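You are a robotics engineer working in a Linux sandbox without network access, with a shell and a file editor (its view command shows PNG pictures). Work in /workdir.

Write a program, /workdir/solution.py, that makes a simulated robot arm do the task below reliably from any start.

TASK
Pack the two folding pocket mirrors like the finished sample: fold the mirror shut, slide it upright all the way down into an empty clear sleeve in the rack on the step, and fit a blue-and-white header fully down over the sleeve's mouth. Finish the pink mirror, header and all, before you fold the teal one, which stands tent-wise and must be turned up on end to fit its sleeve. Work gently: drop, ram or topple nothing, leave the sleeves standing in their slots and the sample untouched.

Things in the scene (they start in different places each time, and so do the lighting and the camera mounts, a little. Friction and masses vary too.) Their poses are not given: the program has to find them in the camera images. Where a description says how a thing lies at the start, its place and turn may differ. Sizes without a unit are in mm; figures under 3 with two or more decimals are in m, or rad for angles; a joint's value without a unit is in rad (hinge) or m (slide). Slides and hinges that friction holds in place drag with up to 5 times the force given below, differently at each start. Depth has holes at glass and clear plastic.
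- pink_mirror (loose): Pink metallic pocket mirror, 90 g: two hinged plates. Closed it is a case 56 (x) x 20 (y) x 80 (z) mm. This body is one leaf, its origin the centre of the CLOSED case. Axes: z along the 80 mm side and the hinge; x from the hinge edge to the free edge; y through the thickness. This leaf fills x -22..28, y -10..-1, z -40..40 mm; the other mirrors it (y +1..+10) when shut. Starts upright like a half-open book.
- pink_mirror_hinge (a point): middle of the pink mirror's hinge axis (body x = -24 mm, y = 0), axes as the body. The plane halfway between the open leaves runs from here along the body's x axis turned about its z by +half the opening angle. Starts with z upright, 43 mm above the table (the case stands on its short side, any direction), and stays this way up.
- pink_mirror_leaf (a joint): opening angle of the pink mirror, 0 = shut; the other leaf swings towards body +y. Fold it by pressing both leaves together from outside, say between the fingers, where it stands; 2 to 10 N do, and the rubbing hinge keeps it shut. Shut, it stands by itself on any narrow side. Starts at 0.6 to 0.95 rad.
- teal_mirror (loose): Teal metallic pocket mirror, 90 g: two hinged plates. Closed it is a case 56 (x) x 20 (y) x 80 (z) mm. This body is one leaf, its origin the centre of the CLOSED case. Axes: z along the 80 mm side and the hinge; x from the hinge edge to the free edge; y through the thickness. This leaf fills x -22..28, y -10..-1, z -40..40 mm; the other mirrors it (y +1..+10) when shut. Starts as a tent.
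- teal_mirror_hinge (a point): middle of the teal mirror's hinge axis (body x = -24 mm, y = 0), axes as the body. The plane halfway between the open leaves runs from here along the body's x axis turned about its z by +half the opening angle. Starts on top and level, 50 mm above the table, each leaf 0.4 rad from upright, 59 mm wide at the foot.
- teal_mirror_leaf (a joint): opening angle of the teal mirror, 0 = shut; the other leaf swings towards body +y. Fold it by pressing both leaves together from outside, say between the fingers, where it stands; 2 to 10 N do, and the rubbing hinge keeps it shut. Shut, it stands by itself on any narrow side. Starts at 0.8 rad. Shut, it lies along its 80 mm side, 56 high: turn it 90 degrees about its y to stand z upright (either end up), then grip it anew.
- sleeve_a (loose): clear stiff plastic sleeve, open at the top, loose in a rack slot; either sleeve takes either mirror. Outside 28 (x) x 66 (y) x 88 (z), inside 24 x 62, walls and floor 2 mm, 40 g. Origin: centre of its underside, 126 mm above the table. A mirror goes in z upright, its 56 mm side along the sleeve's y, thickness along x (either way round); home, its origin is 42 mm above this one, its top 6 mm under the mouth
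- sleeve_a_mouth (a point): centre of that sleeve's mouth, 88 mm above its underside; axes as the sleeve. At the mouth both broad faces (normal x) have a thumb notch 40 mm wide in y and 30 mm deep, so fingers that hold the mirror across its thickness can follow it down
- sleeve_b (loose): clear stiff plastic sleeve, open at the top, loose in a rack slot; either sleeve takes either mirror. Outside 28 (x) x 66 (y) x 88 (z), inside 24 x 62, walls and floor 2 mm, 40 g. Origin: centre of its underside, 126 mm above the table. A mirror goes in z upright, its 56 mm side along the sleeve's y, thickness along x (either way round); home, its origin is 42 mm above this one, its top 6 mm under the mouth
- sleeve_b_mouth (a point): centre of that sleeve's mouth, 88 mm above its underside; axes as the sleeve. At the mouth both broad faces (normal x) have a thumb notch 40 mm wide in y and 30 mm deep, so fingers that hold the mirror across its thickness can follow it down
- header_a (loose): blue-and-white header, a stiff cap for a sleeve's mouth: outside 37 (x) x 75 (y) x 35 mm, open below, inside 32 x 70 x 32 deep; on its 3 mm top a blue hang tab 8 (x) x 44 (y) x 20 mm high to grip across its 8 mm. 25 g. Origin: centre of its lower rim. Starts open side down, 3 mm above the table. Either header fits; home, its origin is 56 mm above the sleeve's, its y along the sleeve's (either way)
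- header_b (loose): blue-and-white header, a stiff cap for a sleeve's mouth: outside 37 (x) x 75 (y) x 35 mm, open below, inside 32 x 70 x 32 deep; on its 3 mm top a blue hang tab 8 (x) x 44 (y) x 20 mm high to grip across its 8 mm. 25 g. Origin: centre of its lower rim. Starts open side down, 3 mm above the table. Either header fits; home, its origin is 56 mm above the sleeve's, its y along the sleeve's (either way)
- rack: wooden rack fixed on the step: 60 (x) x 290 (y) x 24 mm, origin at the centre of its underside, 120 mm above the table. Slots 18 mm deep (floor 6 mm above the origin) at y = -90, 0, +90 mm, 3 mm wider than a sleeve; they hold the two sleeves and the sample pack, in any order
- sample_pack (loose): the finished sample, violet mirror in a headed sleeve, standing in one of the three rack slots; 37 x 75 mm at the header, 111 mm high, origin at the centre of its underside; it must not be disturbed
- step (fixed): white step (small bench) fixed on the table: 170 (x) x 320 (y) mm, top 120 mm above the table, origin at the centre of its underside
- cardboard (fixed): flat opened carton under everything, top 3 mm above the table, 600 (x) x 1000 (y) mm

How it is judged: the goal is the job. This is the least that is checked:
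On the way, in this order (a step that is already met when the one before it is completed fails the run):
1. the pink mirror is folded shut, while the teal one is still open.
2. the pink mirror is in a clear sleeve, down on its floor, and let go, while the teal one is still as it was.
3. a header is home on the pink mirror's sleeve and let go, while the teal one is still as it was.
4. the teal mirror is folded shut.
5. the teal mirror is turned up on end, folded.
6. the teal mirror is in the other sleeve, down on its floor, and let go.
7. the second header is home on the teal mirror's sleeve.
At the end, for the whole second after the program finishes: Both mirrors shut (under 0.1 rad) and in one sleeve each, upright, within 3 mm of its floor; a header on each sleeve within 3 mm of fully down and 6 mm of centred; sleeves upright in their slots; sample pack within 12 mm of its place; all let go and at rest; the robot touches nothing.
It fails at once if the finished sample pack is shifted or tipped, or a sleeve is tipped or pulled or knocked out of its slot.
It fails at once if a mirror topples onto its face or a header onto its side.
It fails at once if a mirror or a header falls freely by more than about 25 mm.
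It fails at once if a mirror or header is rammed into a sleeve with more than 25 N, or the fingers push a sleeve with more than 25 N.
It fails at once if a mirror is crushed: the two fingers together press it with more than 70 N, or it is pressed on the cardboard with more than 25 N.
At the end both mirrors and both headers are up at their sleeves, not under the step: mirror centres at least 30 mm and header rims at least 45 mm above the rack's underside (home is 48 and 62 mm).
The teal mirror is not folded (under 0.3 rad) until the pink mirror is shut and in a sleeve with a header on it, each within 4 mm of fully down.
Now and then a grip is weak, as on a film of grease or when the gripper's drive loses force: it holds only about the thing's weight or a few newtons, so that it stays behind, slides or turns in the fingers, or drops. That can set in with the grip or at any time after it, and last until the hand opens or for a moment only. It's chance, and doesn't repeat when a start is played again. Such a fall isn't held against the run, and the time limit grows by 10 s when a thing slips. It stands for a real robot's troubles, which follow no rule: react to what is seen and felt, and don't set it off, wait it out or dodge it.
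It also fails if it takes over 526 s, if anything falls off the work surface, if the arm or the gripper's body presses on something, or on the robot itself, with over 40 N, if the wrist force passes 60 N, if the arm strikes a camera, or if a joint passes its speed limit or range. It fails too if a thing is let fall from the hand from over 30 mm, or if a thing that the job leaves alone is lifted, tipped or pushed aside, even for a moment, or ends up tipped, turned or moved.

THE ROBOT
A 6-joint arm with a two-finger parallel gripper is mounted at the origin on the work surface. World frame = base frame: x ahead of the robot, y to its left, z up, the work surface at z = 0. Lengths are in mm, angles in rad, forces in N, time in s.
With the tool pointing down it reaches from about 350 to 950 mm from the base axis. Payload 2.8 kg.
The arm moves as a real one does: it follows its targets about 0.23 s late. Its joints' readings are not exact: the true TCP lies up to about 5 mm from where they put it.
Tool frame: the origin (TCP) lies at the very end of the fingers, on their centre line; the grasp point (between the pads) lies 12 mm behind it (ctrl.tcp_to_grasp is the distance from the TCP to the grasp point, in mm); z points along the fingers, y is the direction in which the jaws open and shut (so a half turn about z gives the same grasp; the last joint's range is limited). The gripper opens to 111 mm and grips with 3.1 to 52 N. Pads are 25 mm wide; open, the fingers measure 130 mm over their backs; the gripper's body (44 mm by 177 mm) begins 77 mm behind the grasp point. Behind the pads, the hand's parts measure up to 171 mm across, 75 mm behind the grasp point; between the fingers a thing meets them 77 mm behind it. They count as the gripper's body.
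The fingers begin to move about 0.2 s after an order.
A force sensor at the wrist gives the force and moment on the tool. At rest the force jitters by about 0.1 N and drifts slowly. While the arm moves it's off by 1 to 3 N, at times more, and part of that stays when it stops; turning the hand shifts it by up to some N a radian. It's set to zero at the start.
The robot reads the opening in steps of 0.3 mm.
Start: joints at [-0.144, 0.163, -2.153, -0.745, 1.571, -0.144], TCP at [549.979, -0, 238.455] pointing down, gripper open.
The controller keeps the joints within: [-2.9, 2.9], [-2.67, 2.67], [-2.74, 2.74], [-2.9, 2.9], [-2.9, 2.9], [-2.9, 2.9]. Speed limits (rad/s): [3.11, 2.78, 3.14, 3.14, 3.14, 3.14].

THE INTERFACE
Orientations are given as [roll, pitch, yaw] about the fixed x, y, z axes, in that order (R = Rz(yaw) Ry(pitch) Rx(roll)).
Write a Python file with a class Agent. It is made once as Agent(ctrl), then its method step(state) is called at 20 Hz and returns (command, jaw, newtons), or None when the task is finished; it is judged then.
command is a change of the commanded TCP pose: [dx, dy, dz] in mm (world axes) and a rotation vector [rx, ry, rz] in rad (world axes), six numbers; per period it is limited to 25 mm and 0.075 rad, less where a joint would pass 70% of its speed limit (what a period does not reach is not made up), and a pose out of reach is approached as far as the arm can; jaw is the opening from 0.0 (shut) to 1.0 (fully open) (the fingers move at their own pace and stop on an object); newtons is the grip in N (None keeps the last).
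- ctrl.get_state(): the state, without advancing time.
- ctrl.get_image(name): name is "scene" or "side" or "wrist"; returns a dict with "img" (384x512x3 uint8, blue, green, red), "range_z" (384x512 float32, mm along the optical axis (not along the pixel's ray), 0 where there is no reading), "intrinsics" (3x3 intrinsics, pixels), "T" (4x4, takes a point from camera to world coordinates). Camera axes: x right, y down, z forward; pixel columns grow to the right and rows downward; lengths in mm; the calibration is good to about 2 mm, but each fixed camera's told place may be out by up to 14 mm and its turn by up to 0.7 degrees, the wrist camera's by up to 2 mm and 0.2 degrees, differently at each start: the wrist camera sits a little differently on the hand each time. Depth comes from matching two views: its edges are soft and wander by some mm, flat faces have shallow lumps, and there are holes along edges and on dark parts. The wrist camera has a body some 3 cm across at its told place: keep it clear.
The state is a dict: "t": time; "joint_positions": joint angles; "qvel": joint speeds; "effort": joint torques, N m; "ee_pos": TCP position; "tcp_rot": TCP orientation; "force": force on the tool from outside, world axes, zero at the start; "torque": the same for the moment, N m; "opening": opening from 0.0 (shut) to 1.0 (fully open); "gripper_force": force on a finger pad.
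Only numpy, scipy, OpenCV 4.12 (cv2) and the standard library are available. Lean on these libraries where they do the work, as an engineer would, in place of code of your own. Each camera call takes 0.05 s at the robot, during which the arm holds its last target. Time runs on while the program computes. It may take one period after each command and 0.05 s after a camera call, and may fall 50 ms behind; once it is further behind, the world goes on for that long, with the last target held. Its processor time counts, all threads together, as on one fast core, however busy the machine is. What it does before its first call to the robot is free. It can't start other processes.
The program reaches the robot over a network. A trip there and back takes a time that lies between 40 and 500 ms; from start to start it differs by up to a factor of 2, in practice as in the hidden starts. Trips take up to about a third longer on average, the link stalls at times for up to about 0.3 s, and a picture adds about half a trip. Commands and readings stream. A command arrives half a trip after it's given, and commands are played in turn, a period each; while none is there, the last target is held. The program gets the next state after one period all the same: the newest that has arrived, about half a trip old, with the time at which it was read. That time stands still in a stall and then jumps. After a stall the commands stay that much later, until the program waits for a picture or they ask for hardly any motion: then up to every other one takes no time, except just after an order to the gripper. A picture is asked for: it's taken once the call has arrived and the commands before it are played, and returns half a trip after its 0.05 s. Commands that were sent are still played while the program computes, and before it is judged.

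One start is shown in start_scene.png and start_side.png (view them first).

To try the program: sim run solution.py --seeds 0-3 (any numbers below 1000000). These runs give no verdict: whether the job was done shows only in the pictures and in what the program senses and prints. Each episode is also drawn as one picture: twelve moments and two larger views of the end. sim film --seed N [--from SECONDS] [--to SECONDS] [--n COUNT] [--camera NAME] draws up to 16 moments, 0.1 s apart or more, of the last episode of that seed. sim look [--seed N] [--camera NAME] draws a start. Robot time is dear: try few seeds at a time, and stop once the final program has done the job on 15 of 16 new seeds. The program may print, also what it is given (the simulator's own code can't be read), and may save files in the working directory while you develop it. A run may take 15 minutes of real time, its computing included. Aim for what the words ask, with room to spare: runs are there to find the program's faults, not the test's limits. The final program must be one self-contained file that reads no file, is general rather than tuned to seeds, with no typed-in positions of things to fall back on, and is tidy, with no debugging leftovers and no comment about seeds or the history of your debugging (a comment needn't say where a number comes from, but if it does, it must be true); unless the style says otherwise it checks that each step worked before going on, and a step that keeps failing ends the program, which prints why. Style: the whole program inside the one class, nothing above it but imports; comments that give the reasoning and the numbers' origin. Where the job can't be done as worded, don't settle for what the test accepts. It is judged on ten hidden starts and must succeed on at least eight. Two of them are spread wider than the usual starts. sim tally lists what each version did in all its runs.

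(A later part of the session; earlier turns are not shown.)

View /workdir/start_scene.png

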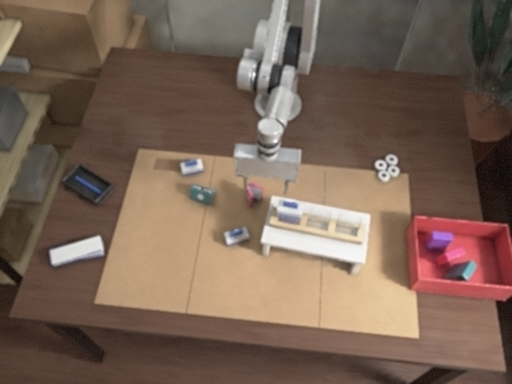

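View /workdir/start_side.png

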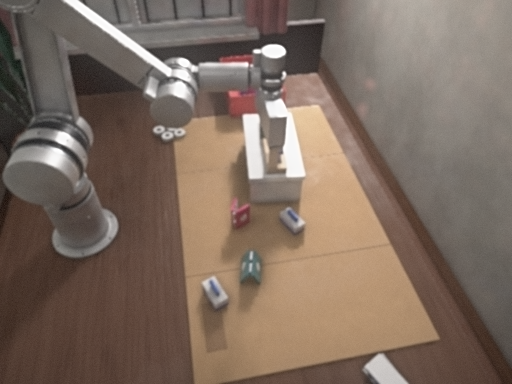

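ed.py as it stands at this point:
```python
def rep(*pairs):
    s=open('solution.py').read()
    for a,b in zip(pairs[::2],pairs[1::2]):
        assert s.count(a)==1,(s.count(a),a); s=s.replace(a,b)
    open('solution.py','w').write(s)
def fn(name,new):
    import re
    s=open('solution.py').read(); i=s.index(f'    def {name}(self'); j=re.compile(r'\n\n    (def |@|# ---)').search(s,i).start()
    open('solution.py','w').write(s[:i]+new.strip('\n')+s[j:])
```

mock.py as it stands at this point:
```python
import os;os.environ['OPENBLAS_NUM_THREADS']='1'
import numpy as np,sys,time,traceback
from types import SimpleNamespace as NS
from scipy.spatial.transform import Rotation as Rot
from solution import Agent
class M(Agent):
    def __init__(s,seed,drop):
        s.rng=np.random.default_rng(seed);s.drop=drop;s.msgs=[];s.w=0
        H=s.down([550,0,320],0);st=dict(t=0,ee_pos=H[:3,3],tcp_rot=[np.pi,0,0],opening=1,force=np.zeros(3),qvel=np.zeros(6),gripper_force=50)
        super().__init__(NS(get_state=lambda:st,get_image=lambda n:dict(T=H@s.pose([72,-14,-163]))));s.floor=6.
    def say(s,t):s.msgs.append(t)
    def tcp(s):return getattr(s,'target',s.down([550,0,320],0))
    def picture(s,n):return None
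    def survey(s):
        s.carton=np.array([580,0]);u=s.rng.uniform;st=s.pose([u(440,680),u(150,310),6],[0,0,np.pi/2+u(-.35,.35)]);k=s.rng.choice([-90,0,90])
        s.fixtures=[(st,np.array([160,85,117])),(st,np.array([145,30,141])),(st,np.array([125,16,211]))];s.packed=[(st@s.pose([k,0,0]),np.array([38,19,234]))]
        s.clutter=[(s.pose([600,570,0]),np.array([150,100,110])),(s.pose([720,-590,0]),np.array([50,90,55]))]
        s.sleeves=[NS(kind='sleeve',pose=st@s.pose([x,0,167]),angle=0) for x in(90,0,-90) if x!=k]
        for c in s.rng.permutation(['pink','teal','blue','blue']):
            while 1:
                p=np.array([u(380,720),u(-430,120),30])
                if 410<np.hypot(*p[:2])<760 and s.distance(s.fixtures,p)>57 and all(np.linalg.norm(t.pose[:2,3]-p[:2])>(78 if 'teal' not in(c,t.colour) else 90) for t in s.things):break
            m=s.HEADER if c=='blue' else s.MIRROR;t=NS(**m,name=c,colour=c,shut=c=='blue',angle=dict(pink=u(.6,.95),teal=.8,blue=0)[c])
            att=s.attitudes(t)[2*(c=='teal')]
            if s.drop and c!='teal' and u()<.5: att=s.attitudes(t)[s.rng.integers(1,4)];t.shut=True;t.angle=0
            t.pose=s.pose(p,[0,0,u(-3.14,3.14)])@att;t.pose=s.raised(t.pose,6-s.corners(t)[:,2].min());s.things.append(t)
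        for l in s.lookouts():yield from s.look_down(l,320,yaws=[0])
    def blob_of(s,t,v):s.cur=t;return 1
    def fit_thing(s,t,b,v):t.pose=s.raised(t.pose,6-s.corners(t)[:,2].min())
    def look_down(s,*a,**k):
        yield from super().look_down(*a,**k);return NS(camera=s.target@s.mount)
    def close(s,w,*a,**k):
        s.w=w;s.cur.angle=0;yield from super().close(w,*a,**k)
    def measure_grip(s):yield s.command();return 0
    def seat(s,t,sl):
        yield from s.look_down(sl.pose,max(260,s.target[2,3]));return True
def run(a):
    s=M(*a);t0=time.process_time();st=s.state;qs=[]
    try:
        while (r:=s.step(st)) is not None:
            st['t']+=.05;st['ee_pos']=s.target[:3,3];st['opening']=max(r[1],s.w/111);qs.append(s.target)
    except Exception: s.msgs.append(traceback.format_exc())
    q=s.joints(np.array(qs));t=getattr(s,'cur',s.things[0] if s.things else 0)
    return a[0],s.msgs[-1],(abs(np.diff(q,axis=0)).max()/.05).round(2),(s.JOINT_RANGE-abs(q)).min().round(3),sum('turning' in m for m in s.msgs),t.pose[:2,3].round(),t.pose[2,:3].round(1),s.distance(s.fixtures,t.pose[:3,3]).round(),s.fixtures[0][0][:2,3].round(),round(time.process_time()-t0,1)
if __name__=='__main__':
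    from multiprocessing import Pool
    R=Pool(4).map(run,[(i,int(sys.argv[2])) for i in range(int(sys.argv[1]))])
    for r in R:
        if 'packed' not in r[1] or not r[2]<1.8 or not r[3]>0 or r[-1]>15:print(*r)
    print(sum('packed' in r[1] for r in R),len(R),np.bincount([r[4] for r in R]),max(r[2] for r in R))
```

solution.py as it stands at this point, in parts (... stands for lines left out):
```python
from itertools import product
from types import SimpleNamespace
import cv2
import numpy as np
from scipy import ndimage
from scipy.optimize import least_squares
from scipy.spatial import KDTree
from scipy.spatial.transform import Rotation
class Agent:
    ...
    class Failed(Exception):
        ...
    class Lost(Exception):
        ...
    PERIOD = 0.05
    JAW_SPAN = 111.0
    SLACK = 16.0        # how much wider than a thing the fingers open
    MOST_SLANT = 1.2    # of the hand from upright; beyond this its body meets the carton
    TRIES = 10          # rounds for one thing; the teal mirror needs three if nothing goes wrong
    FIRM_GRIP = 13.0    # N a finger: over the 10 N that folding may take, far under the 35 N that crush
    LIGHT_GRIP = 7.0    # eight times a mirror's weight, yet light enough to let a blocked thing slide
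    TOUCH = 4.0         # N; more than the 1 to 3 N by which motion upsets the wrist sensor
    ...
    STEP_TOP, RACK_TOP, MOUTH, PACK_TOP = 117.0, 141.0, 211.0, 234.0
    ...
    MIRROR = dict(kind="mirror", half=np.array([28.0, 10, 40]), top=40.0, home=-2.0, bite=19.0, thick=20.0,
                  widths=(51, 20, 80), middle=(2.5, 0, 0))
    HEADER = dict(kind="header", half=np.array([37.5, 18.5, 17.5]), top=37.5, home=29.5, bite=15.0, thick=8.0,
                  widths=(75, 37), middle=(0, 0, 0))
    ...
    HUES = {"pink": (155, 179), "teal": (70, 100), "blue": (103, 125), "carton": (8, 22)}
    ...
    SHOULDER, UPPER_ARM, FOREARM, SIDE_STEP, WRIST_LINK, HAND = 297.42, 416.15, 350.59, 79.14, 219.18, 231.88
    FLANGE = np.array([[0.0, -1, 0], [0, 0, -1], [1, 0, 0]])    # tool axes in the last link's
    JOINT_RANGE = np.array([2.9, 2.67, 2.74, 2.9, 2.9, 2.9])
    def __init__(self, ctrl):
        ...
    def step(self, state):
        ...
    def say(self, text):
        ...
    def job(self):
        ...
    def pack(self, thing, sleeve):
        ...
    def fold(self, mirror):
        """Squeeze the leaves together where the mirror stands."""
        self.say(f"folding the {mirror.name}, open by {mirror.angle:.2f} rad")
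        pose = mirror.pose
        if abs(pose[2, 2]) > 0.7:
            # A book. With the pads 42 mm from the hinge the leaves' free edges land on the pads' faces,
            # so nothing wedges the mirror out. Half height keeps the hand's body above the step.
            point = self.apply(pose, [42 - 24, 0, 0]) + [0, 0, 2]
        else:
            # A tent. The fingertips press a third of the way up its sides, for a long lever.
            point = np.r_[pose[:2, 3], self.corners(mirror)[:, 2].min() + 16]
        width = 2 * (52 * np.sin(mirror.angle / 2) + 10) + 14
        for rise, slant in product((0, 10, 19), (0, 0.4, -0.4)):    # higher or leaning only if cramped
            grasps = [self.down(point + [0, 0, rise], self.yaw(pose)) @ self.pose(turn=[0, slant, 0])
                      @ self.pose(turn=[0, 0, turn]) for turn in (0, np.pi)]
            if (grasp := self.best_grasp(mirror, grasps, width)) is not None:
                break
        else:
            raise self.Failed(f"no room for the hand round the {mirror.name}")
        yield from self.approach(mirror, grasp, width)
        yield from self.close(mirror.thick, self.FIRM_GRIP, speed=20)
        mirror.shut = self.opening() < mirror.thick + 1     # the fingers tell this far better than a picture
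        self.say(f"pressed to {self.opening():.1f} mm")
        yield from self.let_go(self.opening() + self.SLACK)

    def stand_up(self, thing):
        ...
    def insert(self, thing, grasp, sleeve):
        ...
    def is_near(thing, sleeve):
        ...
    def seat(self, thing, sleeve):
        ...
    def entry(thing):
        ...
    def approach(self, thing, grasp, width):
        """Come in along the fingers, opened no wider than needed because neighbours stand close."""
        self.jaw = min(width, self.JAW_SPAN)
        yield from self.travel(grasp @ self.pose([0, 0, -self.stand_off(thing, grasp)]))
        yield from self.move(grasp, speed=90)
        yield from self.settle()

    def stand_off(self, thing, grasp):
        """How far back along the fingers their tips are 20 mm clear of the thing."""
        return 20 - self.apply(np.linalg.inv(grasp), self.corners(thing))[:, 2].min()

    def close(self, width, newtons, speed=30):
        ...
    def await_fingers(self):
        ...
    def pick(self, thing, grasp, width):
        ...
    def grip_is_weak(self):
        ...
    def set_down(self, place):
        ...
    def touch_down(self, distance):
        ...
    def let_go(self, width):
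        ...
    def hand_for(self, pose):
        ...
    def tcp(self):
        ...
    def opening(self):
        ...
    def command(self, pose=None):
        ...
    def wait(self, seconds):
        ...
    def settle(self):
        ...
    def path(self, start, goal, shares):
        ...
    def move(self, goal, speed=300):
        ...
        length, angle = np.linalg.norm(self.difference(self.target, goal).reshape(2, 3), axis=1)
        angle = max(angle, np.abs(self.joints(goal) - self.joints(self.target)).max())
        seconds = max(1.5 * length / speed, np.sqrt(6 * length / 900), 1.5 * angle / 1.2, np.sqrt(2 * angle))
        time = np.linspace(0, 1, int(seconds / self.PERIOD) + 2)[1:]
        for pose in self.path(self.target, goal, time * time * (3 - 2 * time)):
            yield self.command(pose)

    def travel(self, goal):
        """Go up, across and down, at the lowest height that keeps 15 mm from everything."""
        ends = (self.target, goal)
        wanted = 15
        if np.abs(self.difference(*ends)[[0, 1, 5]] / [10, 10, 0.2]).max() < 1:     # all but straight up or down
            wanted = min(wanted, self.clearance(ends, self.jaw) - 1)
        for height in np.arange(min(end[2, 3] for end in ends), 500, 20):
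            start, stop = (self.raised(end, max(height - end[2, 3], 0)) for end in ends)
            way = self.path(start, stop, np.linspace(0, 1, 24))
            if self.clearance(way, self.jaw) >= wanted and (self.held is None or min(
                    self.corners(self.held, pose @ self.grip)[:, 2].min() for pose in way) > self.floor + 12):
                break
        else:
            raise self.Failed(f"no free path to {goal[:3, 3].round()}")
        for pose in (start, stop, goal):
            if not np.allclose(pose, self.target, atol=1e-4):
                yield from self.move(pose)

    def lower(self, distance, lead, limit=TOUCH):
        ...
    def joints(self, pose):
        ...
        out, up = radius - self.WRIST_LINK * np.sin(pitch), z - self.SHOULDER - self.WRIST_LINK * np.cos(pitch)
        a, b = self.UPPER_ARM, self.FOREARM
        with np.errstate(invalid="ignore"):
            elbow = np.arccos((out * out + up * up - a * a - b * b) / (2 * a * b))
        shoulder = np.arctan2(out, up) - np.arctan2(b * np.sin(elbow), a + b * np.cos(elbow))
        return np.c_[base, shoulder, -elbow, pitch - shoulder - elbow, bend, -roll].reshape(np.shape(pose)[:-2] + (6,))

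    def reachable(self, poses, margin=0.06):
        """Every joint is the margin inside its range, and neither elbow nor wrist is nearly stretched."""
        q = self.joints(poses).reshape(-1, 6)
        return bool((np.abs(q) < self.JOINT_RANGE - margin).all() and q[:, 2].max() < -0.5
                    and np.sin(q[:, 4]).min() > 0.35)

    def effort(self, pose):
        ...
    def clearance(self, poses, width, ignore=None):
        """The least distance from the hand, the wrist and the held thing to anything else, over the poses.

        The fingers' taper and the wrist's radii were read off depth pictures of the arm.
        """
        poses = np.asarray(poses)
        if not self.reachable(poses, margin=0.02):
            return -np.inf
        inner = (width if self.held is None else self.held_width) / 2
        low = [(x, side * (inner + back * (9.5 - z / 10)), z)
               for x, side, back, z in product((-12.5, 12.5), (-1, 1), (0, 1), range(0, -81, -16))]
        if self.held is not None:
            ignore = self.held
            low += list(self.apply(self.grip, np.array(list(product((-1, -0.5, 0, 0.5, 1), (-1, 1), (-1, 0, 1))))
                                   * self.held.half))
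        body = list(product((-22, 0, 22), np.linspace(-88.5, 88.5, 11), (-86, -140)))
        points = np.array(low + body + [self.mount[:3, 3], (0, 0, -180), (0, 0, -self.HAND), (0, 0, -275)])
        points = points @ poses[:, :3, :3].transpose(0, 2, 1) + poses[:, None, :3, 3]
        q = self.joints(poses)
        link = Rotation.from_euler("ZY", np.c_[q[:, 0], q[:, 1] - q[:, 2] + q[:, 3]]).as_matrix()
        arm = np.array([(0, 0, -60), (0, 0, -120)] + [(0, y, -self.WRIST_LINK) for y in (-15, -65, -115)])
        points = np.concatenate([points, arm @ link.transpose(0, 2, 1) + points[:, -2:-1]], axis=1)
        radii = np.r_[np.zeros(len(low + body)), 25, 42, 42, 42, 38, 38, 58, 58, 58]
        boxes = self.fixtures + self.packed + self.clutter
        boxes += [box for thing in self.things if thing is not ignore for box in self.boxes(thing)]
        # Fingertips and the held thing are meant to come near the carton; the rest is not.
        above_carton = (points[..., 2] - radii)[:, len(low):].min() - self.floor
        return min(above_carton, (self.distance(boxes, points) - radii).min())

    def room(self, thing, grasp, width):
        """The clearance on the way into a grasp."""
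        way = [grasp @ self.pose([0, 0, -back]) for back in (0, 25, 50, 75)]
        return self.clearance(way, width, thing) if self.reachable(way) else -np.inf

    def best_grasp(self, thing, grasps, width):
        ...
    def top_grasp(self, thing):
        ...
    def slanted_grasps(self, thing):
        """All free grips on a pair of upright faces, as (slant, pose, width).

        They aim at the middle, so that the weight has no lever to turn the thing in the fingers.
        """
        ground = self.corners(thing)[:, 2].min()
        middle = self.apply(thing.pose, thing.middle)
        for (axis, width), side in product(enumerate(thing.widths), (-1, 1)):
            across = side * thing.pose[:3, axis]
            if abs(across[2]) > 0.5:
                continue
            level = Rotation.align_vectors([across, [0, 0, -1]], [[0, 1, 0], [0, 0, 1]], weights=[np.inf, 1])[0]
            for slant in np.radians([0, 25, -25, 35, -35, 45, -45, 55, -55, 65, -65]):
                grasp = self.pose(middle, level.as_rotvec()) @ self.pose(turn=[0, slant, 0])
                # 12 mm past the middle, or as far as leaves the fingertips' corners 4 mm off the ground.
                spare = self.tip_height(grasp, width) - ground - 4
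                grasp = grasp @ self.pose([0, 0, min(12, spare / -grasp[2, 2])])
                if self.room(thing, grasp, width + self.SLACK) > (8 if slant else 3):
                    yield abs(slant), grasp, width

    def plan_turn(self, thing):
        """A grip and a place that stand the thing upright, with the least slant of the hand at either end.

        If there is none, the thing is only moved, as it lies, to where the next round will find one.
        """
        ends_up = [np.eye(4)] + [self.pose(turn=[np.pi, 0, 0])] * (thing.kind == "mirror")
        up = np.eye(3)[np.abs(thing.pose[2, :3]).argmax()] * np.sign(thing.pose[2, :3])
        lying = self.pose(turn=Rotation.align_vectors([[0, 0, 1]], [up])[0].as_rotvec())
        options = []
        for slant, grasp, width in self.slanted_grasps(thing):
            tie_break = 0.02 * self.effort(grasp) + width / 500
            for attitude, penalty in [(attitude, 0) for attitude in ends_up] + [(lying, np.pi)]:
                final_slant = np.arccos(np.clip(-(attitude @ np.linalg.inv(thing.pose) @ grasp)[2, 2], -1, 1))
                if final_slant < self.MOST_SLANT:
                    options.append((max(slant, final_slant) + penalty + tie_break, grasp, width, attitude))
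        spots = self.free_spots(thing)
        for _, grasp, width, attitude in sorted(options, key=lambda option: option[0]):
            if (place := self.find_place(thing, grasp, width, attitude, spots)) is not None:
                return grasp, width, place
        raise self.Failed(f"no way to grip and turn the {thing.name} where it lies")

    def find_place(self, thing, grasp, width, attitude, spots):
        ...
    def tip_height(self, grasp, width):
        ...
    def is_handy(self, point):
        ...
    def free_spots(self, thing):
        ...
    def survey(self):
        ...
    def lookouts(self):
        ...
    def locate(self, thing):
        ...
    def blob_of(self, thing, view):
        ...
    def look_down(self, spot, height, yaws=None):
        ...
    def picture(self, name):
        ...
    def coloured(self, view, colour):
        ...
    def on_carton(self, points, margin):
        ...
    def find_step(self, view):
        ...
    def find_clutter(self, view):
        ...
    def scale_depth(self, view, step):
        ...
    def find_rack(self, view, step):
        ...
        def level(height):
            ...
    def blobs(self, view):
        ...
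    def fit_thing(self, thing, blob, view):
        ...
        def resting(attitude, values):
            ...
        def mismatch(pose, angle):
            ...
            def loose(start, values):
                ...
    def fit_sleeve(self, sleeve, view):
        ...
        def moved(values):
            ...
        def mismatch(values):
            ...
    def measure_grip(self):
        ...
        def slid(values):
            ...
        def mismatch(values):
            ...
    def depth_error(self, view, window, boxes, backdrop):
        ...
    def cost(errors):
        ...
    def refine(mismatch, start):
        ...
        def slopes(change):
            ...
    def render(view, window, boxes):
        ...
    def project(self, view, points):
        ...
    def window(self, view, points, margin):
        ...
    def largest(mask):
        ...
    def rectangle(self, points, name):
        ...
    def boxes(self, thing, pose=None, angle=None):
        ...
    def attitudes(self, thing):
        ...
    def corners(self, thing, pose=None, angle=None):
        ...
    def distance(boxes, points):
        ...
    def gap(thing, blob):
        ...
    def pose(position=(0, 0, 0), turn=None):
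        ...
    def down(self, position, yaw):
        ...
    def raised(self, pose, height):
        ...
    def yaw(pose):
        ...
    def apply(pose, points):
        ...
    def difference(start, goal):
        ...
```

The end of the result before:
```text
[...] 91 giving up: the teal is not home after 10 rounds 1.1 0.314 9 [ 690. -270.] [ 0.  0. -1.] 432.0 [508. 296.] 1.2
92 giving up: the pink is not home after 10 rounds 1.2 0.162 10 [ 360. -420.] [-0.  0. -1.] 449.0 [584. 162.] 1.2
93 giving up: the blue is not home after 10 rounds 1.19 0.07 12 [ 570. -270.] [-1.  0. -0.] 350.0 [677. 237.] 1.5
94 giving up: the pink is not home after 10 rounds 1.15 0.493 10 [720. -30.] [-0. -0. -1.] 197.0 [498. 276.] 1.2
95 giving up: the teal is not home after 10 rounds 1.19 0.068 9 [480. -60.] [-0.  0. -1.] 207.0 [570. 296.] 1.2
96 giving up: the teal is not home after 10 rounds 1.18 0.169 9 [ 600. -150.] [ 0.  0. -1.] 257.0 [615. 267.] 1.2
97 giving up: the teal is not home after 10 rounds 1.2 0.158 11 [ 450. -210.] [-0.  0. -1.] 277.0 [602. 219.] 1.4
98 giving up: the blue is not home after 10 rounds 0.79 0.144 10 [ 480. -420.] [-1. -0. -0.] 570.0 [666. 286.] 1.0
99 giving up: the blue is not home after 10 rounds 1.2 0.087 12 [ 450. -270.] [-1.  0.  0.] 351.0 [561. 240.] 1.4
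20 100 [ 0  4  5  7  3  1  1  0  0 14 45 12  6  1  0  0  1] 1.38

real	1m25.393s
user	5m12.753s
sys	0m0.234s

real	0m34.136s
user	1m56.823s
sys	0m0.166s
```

```bash
cd /workdir; python3 - <<'E'
from ed import *
fn('travel','''
    def travel(self, goal):
        stops = self.route(goal, self.jaw)
        if stops is None:
            raise self.Failed(f"no free path to {goal[:3, 3].round()}")
        for pose in stops:
            if not np.allclose(pose, self.target, atol=1e-4):
                yield from self.move(pose)
''')
rep('''    def room(self''','''    def route(self, goal, width):
        """The stops of a way up, across and down, as low as keeps 15 mm from everything; None if there is none.

        If a slanted hand finds no way as it is, it straightens while it rises and leans again coming down.
        """
        def leg(start, stop):
            if not self.reachable([start, stop], margin=0):
                return -np.inf
            return self.clearance(self.path(start, stop, np.linspace(0, 1, 24)), width)

        def drags(start, stop):
            return self.held is not None and any(self.corners(self.held, pose @ self.grip)[:, 2].min() < self.floor + 12
                                                 for pose in self.path(start, stop, np.linspace(0, 1, 12)))

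        ends = (self.target, goal)
        at_ends = [min(15, self.clearance([end], width) - 2) for end in ends]
        in_line = np.abs(self.difference(*ends)[[0, 1, 5]] / [10, 10, 0.2]).max() < 1   # all but straight up or down
        for straighten, height in product((False, True), np.arange(min(end[2, 3] for end in ends), 480, 20)):
            vias = [self.raised(end, max(height - end[2, 3], 0)) for end in ends]
            if straighten:
                vias = [self.down(via[:3, 3], q[0] - 0.8 * q[5]) for via, q in zip(vias, self.joints(ends))]
            if (leg(*vias) >= (min(at_ends) if in_line else 15) and not drags(*vias)
                    and all(leg(end, via) >= least for end, via, least in zip(ends, vias, at_ends))):
                return vias + [goal]
        return None

    def room(self''',
'''        yield from self.travel(grasp @ self.pose([0, 0, -self.stand_off(thing, grasp)]))''','''        yield from self.travel(self.stand_off(thing, grasp))''',
'''        """How far back along the fingers their tips are 20 mm clear of the thing."""
        return 20 - self.apply(np.linalg.inv(grasp), self.corners(thing))[:, 2].min()''',
'''        """The grasp drawn back along the fingers until their tips are 20 mm clear of the thing."""
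        return grasp @ self.pose([0, 0, self.apply(np.linalg.inv(grasp), self.corners(thing))[:, 2].min() - 20])''',
'''            if (place := self.find_place(thing, grasp, width, attitude, spots)) is not None:
''','''            place = self.find_place(thing, grasp, width, attitude, spots)
            if place is not None and self.route(self.stand_off(thing, grasp), width + self.SLACK):
''','''                grasp = grasp @ self.pose([0, 0, min(12, spare / -grasp[2, 2])])
                if self.room(thing, grasp, width + self.SLACK) > (8 if slant else 3):
                    yield abs(slant), grasp, width
''','''                for depth in {min(depth, spare / -grasp[2, 2]) for depth in (12, -2)}:
                    yield abs(slant), grasp @ self.pose([0, 0, depth]), width
''','''                # 12 mm past the middle, or as far as leaves the fingertips' corners 4 mm off the ground.''',
'''                # A deep bite and a shallow one, neither nearer than 4 mm to the ground.''',
'"""All free grips on a pair','"""Grips on a pair',
'''        middle = self.apply(thing.pose, thing.middle)
''','''        middle = self.apply(thing.pose, thing.middle)
        if thing.pose[2, 2] > 0.99:     # upright already, but cramped: it can also be fetched by its top
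            for slant, turn in product((-0.6, -0.3, 0.3, 0.6), (0, np.pi)):
                point = self.apply(thing.pose, [0, 0, thing.top - thing.bite + 12.5 * np.sin(abs(slant))])
                yield abs(slant), self.down(point, self.yaw(thing.pose) + turn) @ self.pose(turn=[0, slant, 0]), thing.thick
''',
'''            tie_break = 0.02 * self.effort(grasp) + width / 500
''','''            if self.room(thing, grasp, width + self.SLACK) < (6 if slant else 3):
                continue
            # Between like slants, a narrow grip, a deep bite and a short way there are better.
            depth = (grasp[:3, 3] - thing.pose[:3, 3]) @ grasp[:3, 2]
            tie_break = width / 300 - depth / 100 + 0.02 * self.effort(grasp)
''','''        way = [grasp @ self.pose([0, 0, -back]) for back in (0, 25, 50, 75)]
''','''        way = [grasp @ self.pose([0, 0, -back]) for back in (0, 25, 50, 75)] + [self.raised(grasp, 30)]
''','"""The clearance on the way into a grasp."""','"""The clearance on the way into a grasp and up from it."""',
'margin=0.06','margin=0.04','margin=0.02','margin=0.01',
'product((0, 10, 19), (0, 0.4, -0.4))','product((0, 10, 19), (0, 0.3, -0.3, 0.6, -0.6))')
s=open('mock.py').read().replace("def fit_thing(s,t,b,v):t.pose=","def fit_thing(s,t,b,v):t.pose=t.pose@s.pose(turn=[np.pi*(t.kind=='mirror' and t.pose[2,2]<-.1),0,0]);t.pose=");open('mock.py','w').write(s)
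E
python3 mock.py 400 0 | tail -30; python3 mock.py 150 1 | tail -30
```

```text
35 giving up: [733.  11.  78.] is out of reach 1.22 0.044 1 [687.  17.] [-1.  0.  0.] 87.0 [521. 223.] 1.1
156 giving up: no room for the hand round the teal 0.83 0.495 0 [637.  83.] [-1.  0.  0.] 91.0 [473. 151.] 0.7
185 giving up: [ 668. -334.   78.] is out of reach 0.79 0.17 1 [ 639. -298.] [-1.  0.  0.] 374.0 [493. 236.] 0.9
264 giving up: no room for the hand round the teal 1.18 0.07 0 [488.  -6.] [-1.  0.  0.] 76.0 [531. 226.] 0.6
303 giving up: [ 738. -114.   78.] is out of reach 1.0 0.178 1 [ 693. -124.] [-1.  0.  0.] 219.0 [491. 217.] 1.0
329 giving up: no room for the hand round the teal 1.18 0.219 0 [622.  82.] [-1.  0.  0.] 61.0 [497. 193.] 0.7
394 400 [  3 376  21] 1.61
75 giving up: the blue is not home after 10 rounds 1.05 0.188 10 [780.  90.] [-0.  1. -0.] 192.0 [491. 175.] 2.2
114 giving up: [ 727. -250.   78.] is out of reach 1.2 0.24 2 [ 701. -211.] [-1.  0.  0.] 220.0 [615. 173.] 1.0
148 150 [ 0 18 47 41 32  9  2  0  0  0  1] 1.46
```

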